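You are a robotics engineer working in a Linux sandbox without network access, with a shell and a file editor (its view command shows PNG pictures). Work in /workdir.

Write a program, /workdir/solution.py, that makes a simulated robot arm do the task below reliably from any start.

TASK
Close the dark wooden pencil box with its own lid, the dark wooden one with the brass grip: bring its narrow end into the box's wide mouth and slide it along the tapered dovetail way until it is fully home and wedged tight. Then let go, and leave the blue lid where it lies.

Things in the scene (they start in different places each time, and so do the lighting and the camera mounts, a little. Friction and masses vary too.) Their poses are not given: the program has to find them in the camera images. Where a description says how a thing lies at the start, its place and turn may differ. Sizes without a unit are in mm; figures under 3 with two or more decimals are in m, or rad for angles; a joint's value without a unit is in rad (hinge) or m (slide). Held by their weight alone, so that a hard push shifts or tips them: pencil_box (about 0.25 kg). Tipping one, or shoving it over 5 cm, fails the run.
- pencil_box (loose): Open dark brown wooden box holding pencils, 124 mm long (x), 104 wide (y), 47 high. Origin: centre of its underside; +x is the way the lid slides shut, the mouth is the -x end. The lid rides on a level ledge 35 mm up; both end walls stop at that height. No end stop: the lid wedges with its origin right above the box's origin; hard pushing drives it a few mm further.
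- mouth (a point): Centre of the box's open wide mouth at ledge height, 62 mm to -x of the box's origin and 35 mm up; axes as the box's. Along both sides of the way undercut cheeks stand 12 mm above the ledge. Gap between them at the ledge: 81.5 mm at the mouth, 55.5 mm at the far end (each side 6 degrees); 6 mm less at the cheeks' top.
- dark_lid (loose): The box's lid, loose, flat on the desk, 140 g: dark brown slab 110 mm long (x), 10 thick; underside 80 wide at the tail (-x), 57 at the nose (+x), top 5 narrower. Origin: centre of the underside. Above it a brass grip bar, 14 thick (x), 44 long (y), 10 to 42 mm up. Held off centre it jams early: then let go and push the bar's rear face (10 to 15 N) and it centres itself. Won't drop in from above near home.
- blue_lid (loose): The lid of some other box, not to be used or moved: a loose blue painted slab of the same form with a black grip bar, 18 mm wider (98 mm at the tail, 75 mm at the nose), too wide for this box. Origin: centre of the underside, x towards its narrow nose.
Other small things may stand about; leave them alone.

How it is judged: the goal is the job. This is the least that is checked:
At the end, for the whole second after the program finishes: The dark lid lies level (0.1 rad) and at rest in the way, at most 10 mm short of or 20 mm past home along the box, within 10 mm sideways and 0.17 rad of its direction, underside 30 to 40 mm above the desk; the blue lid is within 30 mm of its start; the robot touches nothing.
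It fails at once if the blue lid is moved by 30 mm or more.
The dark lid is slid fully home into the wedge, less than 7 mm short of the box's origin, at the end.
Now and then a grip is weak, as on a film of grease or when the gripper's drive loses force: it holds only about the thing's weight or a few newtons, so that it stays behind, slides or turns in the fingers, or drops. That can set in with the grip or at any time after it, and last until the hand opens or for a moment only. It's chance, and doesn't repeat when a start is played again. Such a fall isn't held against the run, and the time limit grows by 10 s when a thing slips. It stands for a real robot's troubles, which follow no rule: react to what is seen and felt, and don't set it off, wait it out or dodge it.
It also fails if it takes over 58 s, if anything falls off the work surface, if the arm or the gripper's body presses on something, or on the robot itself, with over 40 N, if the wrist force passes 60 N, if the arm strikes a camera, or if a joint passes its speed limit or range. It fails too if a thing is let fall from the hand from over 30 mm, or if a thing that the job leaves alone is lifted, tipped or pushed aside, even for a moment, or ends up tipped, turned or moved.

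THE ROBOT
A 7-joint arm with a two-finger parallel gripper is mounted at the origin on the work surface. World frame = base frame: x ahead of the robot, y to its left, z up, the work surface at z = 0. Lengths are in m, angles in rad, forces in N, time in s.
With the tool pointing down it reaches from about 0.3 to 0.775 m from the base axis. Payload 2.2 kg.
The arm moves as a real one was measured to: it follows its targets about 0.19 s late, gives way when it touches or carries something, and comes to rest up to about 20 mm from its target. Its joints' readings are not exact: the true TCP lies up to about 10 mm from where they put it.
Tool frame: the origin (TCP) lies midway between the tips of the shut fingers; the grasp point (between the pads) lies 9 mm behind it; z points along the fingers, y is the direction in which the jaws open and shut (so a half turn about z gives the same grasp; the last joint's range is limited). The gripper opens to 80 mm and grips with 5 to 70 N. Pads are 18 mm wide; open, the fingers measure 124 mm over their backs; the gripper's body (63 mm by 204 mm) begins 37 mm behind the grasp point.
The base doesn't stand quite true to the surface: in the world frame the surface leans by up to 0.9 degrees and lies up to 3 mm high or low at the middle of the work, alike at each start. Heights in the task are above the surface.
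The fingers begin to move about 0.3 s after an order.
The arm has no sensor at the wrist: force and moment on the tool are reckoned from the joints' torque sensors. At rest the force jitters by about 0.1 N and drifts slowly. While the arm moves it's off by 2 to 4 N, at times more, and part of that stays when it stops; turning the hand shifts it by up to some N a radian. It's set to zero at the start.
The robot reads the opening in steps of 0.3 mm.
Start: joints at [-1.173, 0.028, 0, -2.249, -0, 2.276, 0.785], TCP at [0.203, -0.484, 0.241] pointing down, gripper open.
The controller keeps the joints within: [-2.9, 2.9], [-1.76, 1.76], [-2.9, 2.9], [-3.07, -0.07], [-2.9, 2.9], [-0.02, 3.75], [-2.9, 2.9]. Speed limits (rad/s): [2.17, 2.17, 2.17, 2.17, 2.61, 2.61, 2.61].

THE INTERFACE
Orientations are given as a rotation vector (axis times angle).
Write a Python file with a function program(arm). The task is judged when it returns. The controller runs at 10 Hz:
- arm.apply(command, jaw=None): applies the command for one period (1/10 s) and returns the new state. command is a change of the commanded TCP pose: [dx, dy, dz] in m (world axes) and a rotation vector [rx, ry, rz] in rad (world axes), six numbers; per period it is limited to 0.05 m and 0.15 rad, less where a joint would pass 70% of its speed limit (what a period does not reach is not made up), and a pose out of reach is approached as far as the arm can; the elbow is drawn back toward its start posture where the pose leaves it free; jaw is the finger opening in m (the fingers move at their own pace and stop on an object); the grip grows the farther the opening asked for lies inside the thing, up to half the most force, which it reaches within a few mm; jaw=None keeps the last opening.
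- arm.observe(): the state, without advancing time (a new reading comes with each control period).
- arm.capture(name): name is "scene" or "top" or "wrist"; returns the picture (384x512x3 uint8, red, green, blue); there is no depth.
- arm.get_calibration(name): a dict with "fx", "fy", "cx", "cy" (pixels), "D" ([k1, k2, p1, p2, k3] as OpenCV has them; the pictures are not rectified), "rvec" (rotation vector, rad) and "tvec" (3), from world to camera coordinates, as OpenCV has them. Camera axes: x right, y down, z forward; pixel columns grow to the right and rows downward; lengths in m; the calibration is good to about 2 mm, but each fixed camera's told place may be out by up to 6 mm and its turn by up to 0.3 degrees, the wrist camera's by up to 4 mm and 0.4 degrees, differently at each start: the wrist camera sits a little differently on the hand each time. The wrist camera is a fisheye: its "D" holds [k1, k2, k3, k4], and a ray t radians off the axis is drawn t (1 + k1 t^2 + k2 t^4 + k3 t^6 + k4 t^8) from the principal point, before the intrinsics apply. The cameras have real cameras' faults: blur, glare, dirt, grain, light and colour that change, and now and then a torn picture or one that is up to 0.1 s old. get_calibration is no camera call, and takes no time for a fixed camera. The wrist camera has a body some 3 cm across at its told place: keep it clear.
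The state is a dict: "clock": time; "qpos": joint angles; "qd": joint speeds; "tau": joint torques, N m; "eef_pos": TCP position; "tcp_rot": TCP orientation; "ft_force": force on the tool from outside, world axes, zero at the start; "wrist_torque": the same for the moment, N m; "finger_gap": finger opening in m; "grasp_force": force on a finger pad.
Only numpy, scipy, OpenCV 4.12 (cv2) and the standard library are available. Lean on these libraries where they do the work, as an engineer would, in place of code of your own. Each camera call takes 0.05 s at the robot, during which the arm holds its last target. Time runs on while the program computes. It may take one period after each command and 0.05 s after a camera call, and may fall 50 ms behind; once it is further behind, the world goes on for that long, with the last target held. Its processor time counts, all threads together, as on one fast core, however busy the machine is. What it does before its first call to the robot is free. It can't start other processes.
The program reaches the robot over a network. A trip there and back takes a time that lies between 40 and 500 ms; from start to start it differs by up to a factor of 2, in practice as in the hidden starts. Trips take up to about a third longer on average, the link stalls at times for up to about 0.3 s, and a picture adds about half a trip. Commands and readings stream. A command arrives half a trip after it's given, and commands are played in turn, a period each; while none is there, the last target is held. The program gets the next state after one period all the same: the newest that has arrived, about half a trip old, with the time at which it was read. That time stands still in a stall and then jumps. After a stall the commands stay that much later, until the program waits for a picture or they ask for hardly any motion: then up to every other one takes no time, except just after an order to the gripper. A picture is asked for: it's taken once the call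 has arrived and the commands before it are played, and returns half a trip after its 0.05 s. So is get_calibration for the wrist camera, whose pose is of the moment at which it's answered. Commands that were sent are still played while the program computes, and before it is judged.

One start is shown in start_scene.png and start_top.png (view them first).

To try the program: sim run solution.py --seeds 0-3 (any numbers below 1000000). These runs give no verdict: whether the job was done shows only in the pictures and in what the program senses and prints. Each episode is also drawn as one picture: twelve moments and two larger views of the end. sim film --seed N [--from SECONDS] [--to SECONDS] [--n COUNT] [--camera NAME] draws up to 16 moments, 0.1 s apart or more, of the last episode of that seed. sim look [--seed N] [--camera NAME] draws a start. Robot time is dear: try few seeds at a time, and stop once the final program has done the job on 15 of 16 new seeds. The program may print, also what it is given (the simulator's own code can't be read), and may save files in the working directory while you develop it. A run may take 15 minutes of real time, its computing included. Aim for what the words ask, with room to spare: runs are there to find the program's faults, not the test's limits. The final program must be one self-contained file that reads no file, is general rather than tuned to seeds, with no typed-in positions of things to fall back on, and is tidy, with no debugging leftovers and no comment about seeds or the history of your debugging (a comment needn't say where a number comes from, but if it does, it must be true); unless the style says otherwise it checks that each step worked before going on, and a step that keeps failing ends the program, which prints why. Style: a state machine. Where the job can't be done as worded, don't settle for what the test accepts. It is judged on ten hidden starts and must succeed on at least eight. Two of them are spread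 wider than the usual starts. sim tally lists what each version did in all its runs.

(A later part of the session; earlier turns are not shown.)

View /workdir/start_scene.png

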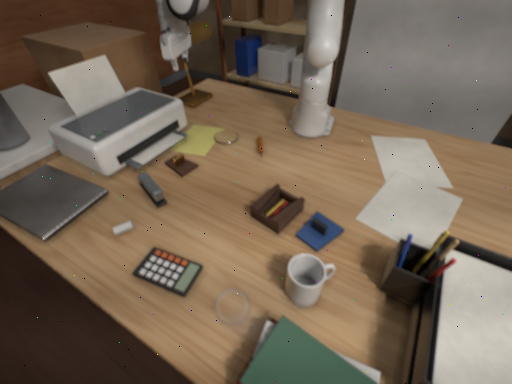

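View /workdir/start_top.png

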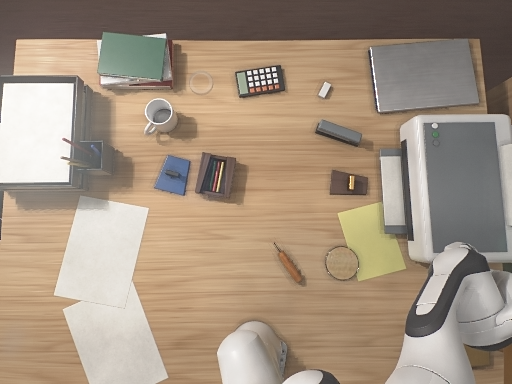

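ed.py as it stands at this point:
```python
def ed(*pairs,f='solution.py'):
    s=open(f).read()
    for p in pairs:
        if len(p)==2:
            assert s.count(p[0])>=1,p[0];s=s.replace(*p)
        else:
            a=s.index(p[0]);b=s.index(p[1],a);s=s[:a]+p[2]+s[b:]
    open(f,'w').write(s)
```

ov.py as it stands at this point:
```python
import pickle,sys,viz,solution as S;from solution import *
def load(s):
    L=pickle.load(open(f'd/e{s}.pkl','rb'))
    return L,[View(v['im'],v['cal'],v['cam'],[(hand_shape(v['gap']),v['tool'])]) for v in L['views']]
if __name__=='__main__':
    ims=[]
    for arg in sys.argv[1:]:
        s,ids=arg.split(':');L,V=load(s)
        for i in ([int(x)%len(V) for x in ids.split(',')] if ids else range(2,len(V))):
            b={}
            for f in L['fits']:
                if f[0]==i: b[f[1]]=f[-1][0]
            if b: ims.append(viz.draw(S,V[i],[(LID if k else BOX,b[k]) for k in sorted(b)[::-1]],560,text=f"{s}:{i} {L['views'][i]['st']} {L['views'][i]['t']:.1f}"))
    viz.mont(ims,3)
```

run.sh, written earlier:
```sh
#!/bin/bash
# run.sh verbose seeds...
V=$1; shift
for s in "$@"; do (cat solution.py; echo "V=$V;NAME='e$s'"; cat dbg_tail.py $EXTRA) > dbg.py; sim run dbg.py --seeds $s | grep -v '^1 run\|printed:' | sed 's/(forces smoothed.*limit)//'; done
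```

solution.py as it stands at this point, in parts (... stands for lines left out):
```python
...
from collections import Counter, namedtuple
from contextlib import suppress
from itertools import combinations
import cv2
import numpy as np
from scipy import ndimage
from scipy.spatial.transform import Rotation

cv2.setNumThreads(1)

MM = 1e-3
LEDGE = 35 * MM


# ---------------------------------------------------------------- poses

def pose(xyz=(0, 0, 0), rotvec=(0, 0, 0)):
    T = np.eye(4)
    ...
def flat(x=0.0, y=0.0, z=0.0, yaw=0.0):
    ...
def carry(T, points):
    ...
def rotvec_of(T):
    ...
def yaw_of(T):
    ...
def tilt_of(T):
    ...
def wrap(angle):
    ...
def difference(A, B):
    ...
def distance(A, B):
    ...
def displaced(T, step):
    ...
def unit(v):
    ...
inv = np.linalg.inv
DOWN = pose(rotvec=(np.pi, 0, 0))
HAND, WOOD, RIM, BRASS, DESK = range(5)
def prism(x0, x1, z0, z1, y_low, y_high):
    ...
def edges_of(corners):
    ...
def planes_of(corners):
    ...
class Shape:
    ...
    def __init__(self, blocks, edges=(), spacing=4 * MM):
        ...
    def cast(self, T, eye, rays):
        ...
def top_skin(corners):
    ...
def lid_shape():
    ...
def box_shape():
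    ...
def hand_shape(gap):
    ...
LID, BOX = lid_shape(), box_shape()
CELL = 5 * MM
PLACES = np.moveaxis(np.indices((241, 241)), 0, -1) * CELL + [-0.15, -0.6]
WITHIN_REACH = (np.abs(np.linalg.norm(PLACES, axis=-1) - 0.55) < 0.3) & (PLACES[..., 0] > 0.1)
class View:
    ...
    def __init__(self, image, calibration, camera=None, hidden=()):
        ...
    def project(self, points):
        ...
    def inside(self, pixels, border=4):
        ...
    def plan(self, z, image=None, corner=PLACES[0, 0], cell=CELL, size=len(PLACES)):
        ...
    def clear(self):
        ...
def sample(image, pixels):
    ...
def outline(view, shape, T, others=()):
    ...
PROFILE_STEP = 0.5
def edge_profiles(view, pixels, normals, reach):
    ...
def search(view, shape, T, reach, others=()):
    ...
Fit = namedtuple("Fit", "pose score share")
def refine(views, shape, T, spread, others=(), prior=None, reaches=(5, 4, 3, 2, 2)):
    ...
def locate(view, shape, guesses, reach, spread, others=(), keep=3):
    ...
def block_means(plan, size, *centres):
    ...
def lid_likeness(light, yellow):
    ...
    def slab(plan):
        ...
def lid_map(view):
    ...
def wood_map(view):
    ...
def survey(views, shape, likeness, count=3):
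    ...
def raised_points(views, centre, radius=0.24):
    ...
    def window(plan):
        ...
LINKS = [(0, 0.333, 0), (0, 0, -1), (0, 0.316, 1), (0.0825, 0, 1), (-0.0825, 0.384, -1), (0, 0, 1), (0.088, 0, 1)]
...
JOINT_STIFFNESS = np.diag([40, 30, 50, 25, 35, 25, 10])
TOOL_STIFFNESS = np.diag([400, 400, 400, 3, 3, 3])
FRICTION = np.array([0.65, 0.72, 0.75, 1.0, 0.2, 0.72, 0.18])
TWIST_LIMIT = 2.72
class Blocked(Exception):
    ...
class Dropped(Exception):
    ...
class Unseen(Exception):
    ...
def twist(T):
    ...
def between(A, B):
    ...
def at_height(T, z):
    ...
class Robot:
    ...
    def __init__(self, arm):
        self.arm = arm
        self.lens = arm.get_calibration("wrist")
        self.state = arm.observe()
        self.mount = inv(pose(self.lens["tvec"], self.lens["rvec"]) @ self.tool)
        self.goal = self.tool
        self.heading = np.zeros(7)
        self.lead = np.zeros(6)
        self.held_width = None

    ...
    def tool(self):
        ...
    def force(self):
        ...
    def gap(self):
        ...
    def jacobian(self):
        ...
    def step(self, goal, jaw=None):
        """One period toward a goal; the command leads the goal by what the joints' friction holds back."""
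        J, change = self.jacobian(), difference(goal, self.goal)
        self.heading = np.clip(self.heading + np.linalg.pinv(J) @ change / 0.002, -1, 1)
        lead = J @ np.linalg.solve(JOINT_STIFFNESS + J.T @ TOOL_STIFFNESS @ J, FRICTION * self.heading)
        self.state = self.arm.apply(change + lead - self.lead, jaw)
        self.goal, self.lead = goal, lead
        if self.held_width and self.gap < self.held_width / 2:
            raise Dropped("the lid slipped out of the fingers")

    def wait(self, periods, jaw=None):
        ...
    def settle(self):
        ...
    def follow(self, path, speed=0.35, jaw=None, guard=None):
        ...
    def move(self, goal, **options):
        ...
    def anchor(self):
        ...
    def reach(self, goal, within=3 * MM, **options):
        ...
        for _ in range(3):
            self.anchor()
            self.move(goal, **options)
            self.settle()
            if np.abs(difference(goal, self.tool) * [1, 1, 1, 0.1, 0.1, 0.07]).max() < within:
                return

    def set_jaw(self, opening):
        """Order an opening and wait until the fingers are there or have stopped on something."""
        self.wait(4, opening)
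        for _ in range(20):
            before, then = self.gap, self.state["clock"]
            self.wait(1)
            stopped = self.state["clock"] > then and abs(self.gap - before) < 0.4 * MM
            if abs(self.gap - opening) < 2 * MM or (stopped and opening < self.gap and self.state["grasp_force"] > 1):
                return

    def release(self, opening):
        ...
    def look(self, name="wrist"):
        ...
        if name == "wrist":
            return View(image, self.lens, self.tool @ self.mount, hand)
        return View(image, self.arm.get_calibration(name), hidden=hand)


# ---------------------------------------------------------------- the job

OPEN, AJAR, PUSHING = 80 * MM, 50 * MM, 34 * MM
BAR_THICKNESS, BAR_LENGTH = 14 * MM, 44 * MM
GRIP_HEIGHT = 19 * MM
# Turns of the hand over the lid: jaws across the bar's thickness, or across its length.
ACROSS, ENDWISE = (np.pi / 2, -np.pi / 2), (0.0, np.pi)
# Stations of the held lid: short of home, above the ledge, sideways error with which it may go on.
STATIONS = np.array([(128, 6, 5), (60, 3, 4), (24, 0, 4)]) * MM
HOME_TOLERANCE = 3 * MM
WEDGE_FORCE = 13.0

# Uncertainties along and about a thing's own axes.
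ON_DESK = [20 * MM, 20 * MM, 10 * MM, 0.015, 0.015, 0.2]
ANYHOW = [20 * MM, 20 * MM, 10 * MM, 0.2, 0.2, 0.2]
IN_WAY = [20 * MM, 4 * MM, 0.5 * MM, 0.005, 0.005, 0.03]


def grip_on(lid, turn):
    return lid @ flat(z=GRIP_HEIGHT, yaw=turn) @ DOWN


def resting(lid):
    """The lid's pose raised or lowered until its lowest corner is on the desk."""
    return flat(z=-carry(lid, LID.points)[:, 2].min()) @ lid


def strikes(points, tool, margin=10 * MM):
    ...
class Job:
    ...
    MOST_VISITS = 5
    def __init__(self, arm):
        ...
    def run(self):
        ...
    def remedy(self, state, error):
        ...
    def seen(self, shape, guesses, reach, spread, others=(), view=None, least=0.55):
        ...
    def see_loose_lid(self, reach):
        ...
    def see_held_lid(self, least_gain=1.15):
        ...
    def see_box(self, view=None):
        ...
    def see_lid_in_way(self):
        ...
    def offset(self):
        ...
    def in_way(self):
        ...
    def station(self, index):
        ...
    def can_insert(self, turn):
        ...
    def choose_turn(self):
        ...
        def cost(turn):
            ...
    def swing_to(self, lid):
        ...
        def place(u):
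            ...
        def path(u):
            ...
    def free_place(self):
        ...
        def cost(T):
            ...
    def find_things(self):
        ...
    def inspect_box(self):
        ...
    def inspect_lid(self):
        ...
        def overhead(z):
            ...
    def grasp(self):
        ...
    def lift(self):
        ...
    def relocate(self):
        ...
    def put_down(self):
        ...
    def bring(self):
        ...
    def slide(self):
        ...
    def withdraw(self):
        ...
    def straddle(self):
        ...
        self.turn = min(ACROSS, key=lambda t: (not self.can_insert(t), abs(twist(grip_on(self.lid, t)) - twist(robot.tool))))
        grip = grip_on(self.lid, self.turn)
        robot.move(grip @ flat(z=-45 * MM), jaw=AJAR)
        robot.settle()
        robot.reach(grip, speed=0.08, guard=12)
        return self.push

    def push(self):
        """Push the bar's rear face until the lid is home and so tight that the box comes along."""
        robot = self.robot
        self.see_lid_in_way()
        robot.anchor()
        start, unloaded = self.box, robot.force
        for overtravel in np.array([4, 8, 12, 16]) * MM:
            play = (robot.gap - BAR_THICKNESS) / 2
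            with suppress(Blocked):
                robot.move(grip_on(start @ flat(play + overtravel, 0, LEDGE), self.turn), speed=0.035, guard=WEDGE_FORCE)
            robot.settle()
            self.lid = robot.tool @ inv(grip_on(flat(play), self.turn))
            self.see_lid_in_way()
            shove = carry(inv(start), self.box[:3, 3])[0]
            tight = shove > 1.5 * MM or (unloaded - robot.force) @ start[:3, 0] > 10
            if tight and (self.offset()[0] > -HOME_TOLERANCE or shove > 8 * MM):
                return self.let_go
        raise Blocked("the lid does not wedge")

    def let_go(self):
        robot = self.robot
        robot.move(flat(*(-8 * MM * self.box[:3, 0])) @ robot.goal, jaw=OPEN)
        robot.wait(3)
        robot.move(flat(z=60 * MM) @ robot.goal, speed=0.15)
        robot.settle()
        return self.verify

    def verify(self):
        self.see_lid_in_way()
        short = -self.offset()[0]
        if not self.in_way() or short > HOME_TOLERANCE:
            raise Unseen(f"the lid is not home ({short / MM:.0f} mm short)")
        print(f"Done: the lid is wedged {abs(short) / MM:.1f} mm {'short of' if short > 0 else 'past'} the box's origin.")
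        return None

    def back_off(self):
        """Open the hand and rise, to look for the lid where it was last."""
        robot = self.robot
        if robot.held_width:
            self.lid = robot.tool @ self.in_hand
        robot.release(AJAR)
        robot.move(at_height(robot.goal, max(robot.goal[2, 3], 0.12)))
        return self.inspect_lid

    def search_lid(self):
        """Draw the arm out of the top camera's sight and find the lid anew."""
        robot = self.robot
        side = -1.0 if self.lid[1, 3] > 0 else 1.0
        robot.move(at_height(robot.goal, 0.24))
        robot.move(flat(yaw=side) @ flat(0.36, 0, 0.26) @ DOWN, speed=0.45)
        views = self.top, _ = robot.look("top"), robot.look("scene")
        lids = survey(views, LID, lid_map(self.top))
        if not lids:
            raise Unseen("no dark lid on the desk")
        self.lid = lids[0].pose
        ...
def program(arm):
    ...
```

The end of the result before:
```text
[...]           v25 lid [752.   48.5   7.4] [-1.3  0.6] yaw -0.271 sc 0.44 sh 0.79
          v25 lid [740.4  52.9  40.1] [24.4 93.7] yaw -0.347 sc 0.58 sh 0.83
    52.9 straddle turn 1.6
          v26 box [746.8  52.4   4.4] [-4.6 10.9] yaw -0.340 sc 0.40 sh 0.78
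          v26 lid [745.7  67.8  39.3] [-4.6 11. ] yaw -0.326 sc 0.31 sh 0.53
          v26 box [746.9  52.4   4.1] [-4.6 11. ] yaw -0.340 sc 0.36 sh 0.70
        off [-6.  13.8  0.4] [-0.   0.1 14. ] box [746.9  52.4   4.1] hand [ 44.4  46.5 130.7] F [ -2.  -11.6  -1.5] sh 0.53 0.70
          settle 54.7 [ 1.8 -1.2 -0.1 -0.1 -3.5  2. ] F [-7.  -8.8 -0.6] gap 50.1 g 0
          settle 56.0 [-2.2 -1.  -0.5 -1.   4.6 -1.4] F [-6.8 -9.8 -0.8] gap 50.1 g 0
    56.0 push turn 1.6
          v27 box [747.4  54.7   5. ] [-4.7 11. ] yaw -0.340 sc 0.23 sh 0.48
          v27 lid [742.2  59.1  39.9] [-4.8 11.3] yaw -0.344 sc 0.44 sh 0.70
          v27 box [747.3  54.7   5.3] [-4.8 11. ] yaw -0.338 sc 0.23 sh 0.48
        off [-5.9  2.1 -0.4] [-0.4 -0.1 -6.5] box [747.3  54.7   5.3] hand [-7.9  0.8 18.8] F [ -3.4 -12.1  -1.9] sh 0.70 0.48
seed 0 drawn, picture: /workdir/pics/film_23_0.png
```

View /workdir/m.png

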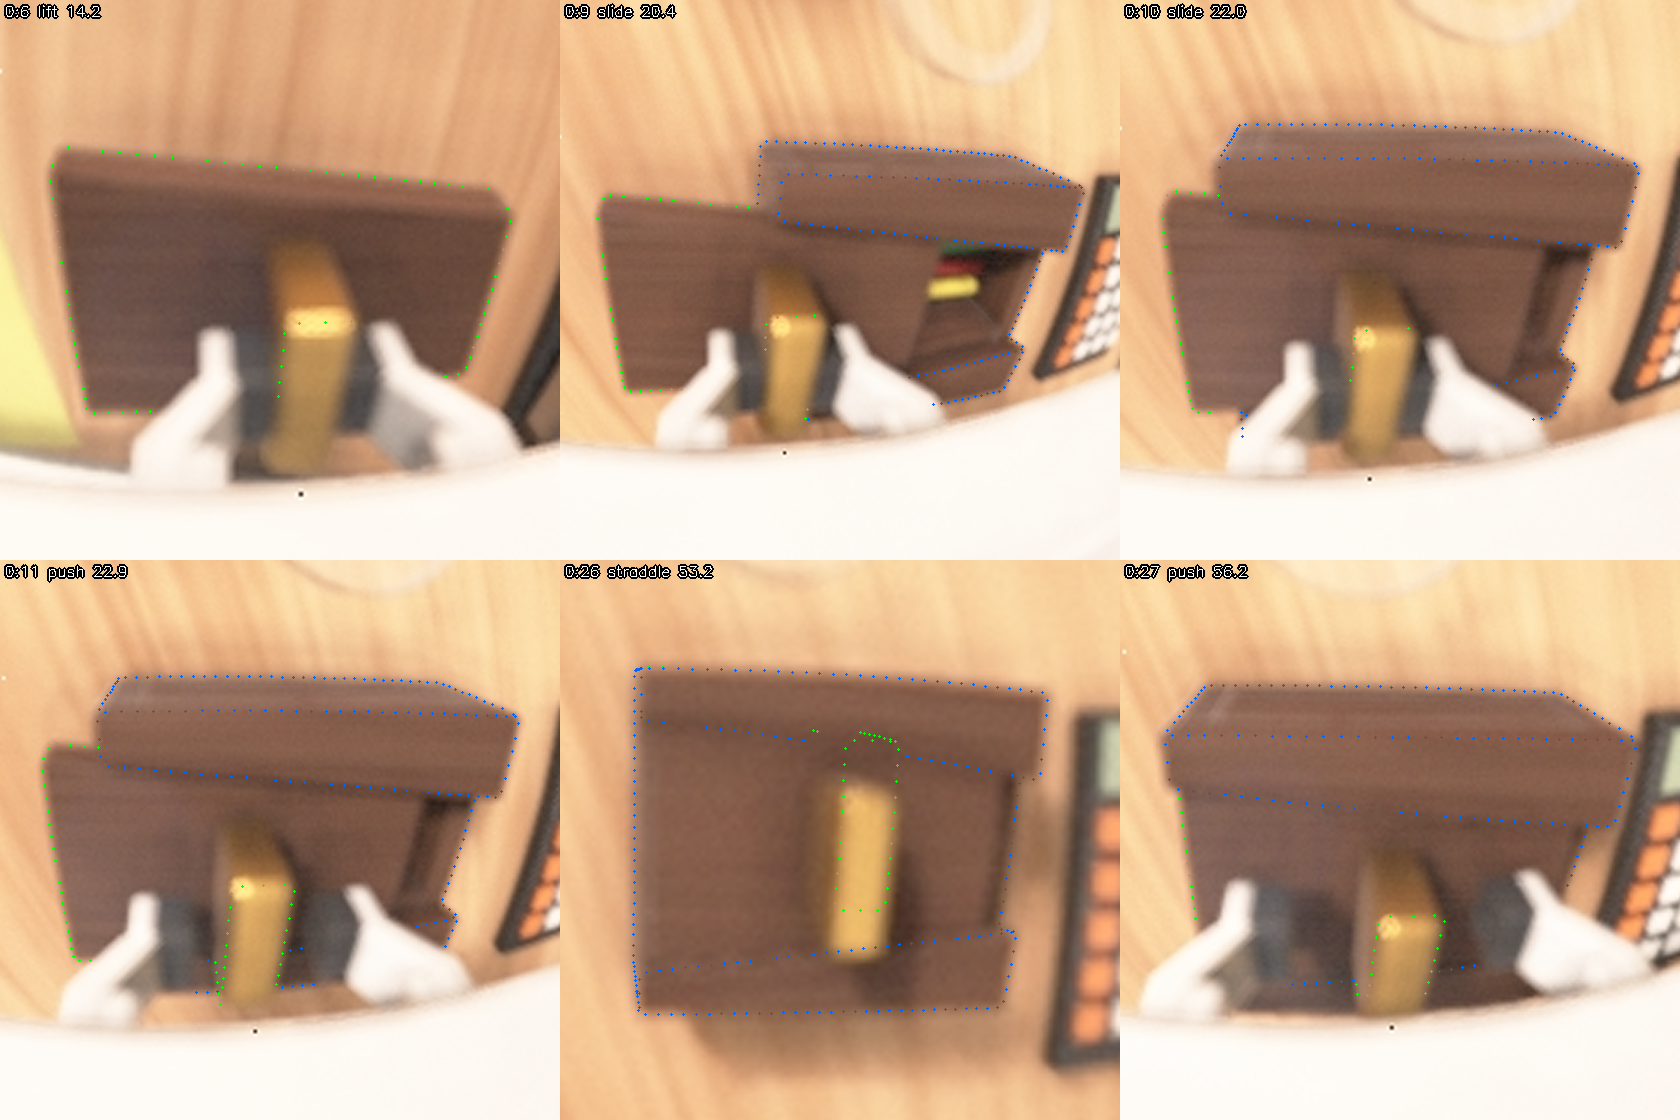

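```bash
cd /workdir; python3 - <<'E'
from ed import ed
ed(('''        self.lead = np.zeros(6)
''','''        self.lead = np.zeros(6)
        self.effort = np.zeros(6)
'''),
('''        lead = J @ np.linalg.solve(JOINT_STIFFNESS + J.T @ TOOL_STIFFNESS @ J, FRICTION * self.heading)''','''        torques = FRICTION * self.heading + J.T @ self.effort
        lead = J @ np.linalg.solve(JOINT_STIFFNESS + J.T @ TOOL_STIFFNESS @ J, torques)'''),
("the command leads the goal by what the joints' friction holds back","the command leads it by what friction and the wanted effort take"),
('    def set_jaw(','''    def exert(self, wrench, periods=5):
        """Ramp the force and moment (world axes) with which the tool bears on what it touches."""
        for self.effort in np.linspace(self.effort, wrench, periods + 1)[1:]:
            self.wait(1)

    def set_jaw('''),
('OPEN, AJAR, PUSHING = 80 * MM, 50 * MM, 34 * MM','OPEN, AJAR, PUSHING = 80 * MM, 50 * MM, 64 * MM'),
('def resting(','''def pushing_pose(box, x, turn):
    """The tool with its rear finger behind the bar of a lid at x, and its front fingertip on a cheek.

    The jaws are slewed to reach the cheek away from the camera, and dipped to keep the rear finger off the lid.
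    """
    slew, dip = -0.42 * np.sign(turn), 0.08
    rear_pad = flat(x - 13 * MM, 12 * MM * np.sign(slew), CHEEK_TOP + dip * (PUSHING + 8 * MM), slew)
    return box @ rear_pad @ pose(rotvec=(0, dip, 0)) @ flat(PUSHING / 2, yaw=turn) @ DOWN


def resting('''),
('LEDGE = 35 * MM','LEDGE, CHEEK_TOP = 35 * MM, 47 * MM'),
('IN_WAY = [20 * MM, 4 * MM,','IN_WAY = [20 * MM, 2 * MM,'),
('    def push(self)','    def verify','''    def push(self):
        """Push the bar's rear face, so that the free lid centres itself, until the wedge begins to bite."""
        robot, hover = self.robot, flat(z=5 * MM)
        self.see_lid_in_way()
        robot.anchor()
        robot.move(hover @ pushing_pose(self.box, self.offset()[0] - 6 * MM, self.turn), guard=12)
        robot.settle()
        robot.anchor()
        robot.move(hover @ pushing_pose(self.box, -BITE, self.turn), speed=0.04, guard=12)
        robot.settle()
        self.lid = self.box @ flat(-BITE, 0, LEDGE)
        self.see_lid_in_way()
        if not self.in_way() or self.offset()[0] < -16 * MM:
            raise Blocked("the lid does not slide on")
        return self.wedge

    def wedge(self):
        """Drive the lid home by closing the jaws.

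        The box alone would slide away under a few newtons, so the front fingertip pins it down meanwhile.
        """
        robot = self.robot
        unloaded, force = robot.force, -PINNING_FORCE * self.box[:3, 2]
        robot.anchor()
        robot.move(pushing_pose(self.box, self.offset()[0], self.turn))
        front = robot.goal[:3, 1] * np.sign(self.turn)
        robot.exert(np.r_[force, np.cross(front * (PUSHING / 2 + 5 * MM), force)])
        robot.settle()
        if (robot.force - unloaded)[2] < PINNING_FORCE / 3:
            raise Blocked("the fingertip found no hold on the cheek")
        for opening in np.arange(PUSHING, PUSHING - 20 * MM, -1 * MM):
            robot.step(flat(*(0.4 * MM * front)) @ robot.goal, opening)
            print('JAW %.1f %.1f %.1f' % (opening*1e3, robot.gap*1e3, robot.state['grasp_force']), (robot.force - unloaded) @ self.box[:3, :3], (inv(self.box) @ robot.tool)[:3, 3]*1e3)
            if round(opening*1e3) % 4 == 0: self.see_lid_in_way()
            if robot.state["grasp_force"] > WEDGE_FORCE:
                break
        robot.wait(4)
        self.see_lid_in_way()
        return self.let_go

    def let_go(self):
        robot = self.robot
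        robot.wait(1, robot.gap + 2 * MM)
        robot.exert(np.zeros(6))
        robot.move(flat(*(-3 * MM * self.box[:2, 0]), 8 * MM) @ robot.goal)
        robot.move(flat(z=60 * MM) @ robot.goal, speed=0.15, jaw=OPEN)
        robot.settle()
        return self.verify

'''),
('WEDGE_FORCE = 13.0','''# Pushed lightly, the lid stops about this far short of home.
BITE = 6 * MM
PINNING_FORCE, WEDGE_FORCE = 18.0, 12.0'''),
('''        robot.release(AJAR)
''','''        robot.exert(np.zeros(6), 3)
        robot.release(max(AJAR, robot.gap + 5 * MM))
'''),
)
E
cat > once.py <<'E'
_v=Job.verify
def verify(s):
    try:_v(s)
    except Exception as e: print(e)
Job.verify=verify
E
EXTRA=once.py ./run.sh 1 0 | sed -n '1,2p;/push turn/,$p' | grep -v '  v[0-9]'; python3 ov.py 0:12,13,15,17,-2,-1
```

View /workdir/m.png

```text
seed 0: ran (35.14 s, 1.46 s of it while the program computed)
  peaks : {'wrist_N': 19.44, 'joint_speed': 0.54}
    22.9 push turn 1.6
        off [-24.3  -0.5  -0.3] [-0.3 -1.3 -6.6] box [717.4  65.9   5.2] hand [ 0.6 -2.1 22.7] F [-3.1 -9.8 -1.2] sh 0.61 0.67
          settle 24.4 [-0.5 -3.5  0.7  3.1 -3.8  7.6] F [-6.6 -8.  -0.4] gap 64.0 g 0
          settle 26.0 [-1.8  2.4  0.5 10.4  4.6 -0.9] F [-9.3 -7.6  2.2] gap 64.0 g 1
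        off [-10.7   3.4   0.2] [ 0.7 -2.7 -1.3] box [716.5  63.5   3.4] hand [ 14.3 -24.6  24.6] F [ -6.4 -10.5   2. ] sh 0.68 0.63
          settle 27.6 [ 1.1  1.7 -1.  -6.4 -7.1  8.6] F [-7.6 -6.5 14.5] gap 64.0 g 8
    JAW 64.0 64.0 8.5 [ 1.1  1.7 14.1] [  5.8 -23.   49.1]
        off [-10.1   2.6  -0.1] [ 0.1 -2.6 -2. ] box [716.   64.1   3.3] hand [ 17.3 -24.5  16.1] F [-5.9 -9.1 17. ] sh 0.73 0.62
    JAW 63.0 64.0 9.0 [ 0.3  1.5 15.3] [  6.4 -23.5  49.2]
    JAW 62.0 64.0 9.1 [ 0.2  1.5 15.4] [  6.5 -23.5  49.2]
    JAW 61.0 64.0 9.5 [-1.9  0.9 16.4] [  6.5 -23.5  49.2]
    JAW 60.0 63.5 8.9 [-0.4  1.5 15.5] [  6.7 -23.5  49.2]
        off [-8.8  1.6 -0.2] [-0.  -2.   7.7] box [716.2  64.    3.2] hand [ 16.9 -24.8  16.6] F [-6.6 -8.2 17.9] sh 0.74 0.50
    JAW 59.0 59.9 9.5 [-0.4  2.1 15.9] [  8.3 -24.4  49.4]
    JAW 58.0 59.9 9.5 [-0.5  2.2 15.9] [  8.3 -24.3  49.3]
    JAW 57.0 59.9 9.5 [-0.5  2.  16.1] [  8.3 -24.4  49.4]
    JAW 56.0 59.6 9.0 [ 1.1  2.4 14.8] [  8.4 -24.4  49.4]
        off [-7.4  1.1 -0.2] [ 0.4 -2.9  9.2] box [716.3  64.1   3.4] hand [ 17.1 -24.2  16.4] F [-7.2 -8.4 17.4] sh 0.74 0.81
    JAW 55.0 56.5 10.4 [-0.8  2.1 15.5] [  9.7 -25.1  49.1]
    JAW 54.0 56.2 10.5 [-0.5  1.8 15.1] [  9.9 -25.1  49.1]
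    JAW 53.0 56.0 10.6 [-0.7  1.9 15.1] [  9.9 -25.2  49.1]
    JAW 52.0 55.7 10.5 [-0.   2.2 14.6] [ 10.1 -25.2  49.1]
        off [-4.2  0.5 -0.1] [ 0.5 -2.5 13.5] box [716.   64.3   3.4] hand [ 17.5 -23.2  16.1] F [-6.7 -8.6 17.4] sh 0.71 0.84
    JAW 51.0 53.4 11.3 [-0.4  2.1 15.6] [ 11.2 -25.3  49. ]
    JAW 50.0 53.4 11.3 [-0.4  2.1 15.6] [ 11.2 -25.3  49. ]
    JAW 49.0 52.4 12.2 [-0.6  2.3 15.5] [ 11.1 -24.9  49. ]
        off [-1.7  1.5 -0.1] [ 0.8 -3.4  9.6] box [715.5  63.9   3.4] hand [ 17.8 -20.3  16.1] F [-7.7 -8.2 18.9] sh 0.72 0.50
    31.1 let_go turn 1.6
          settle 33.5 [ 3.5  2.6 -1.2  3.  -7.7  0.4] F [-7.2 -6.3 -0.3] gap 80.0 g 0
    33.5 verify turn 1.6
        off [-1.6  1.2 -0. ] [0.1 0.6 8.2] box [716.8  61.4   3.4] hand [ 16.5 -14.3  83. ] F [-5.  -8.2 -0.3] sh 0.91 0.70
    Done: the lid is wedged 1.6 mm short of the box's origin.
seed 0 drawn, picture: /workdir/pics/film_24_0.png
```

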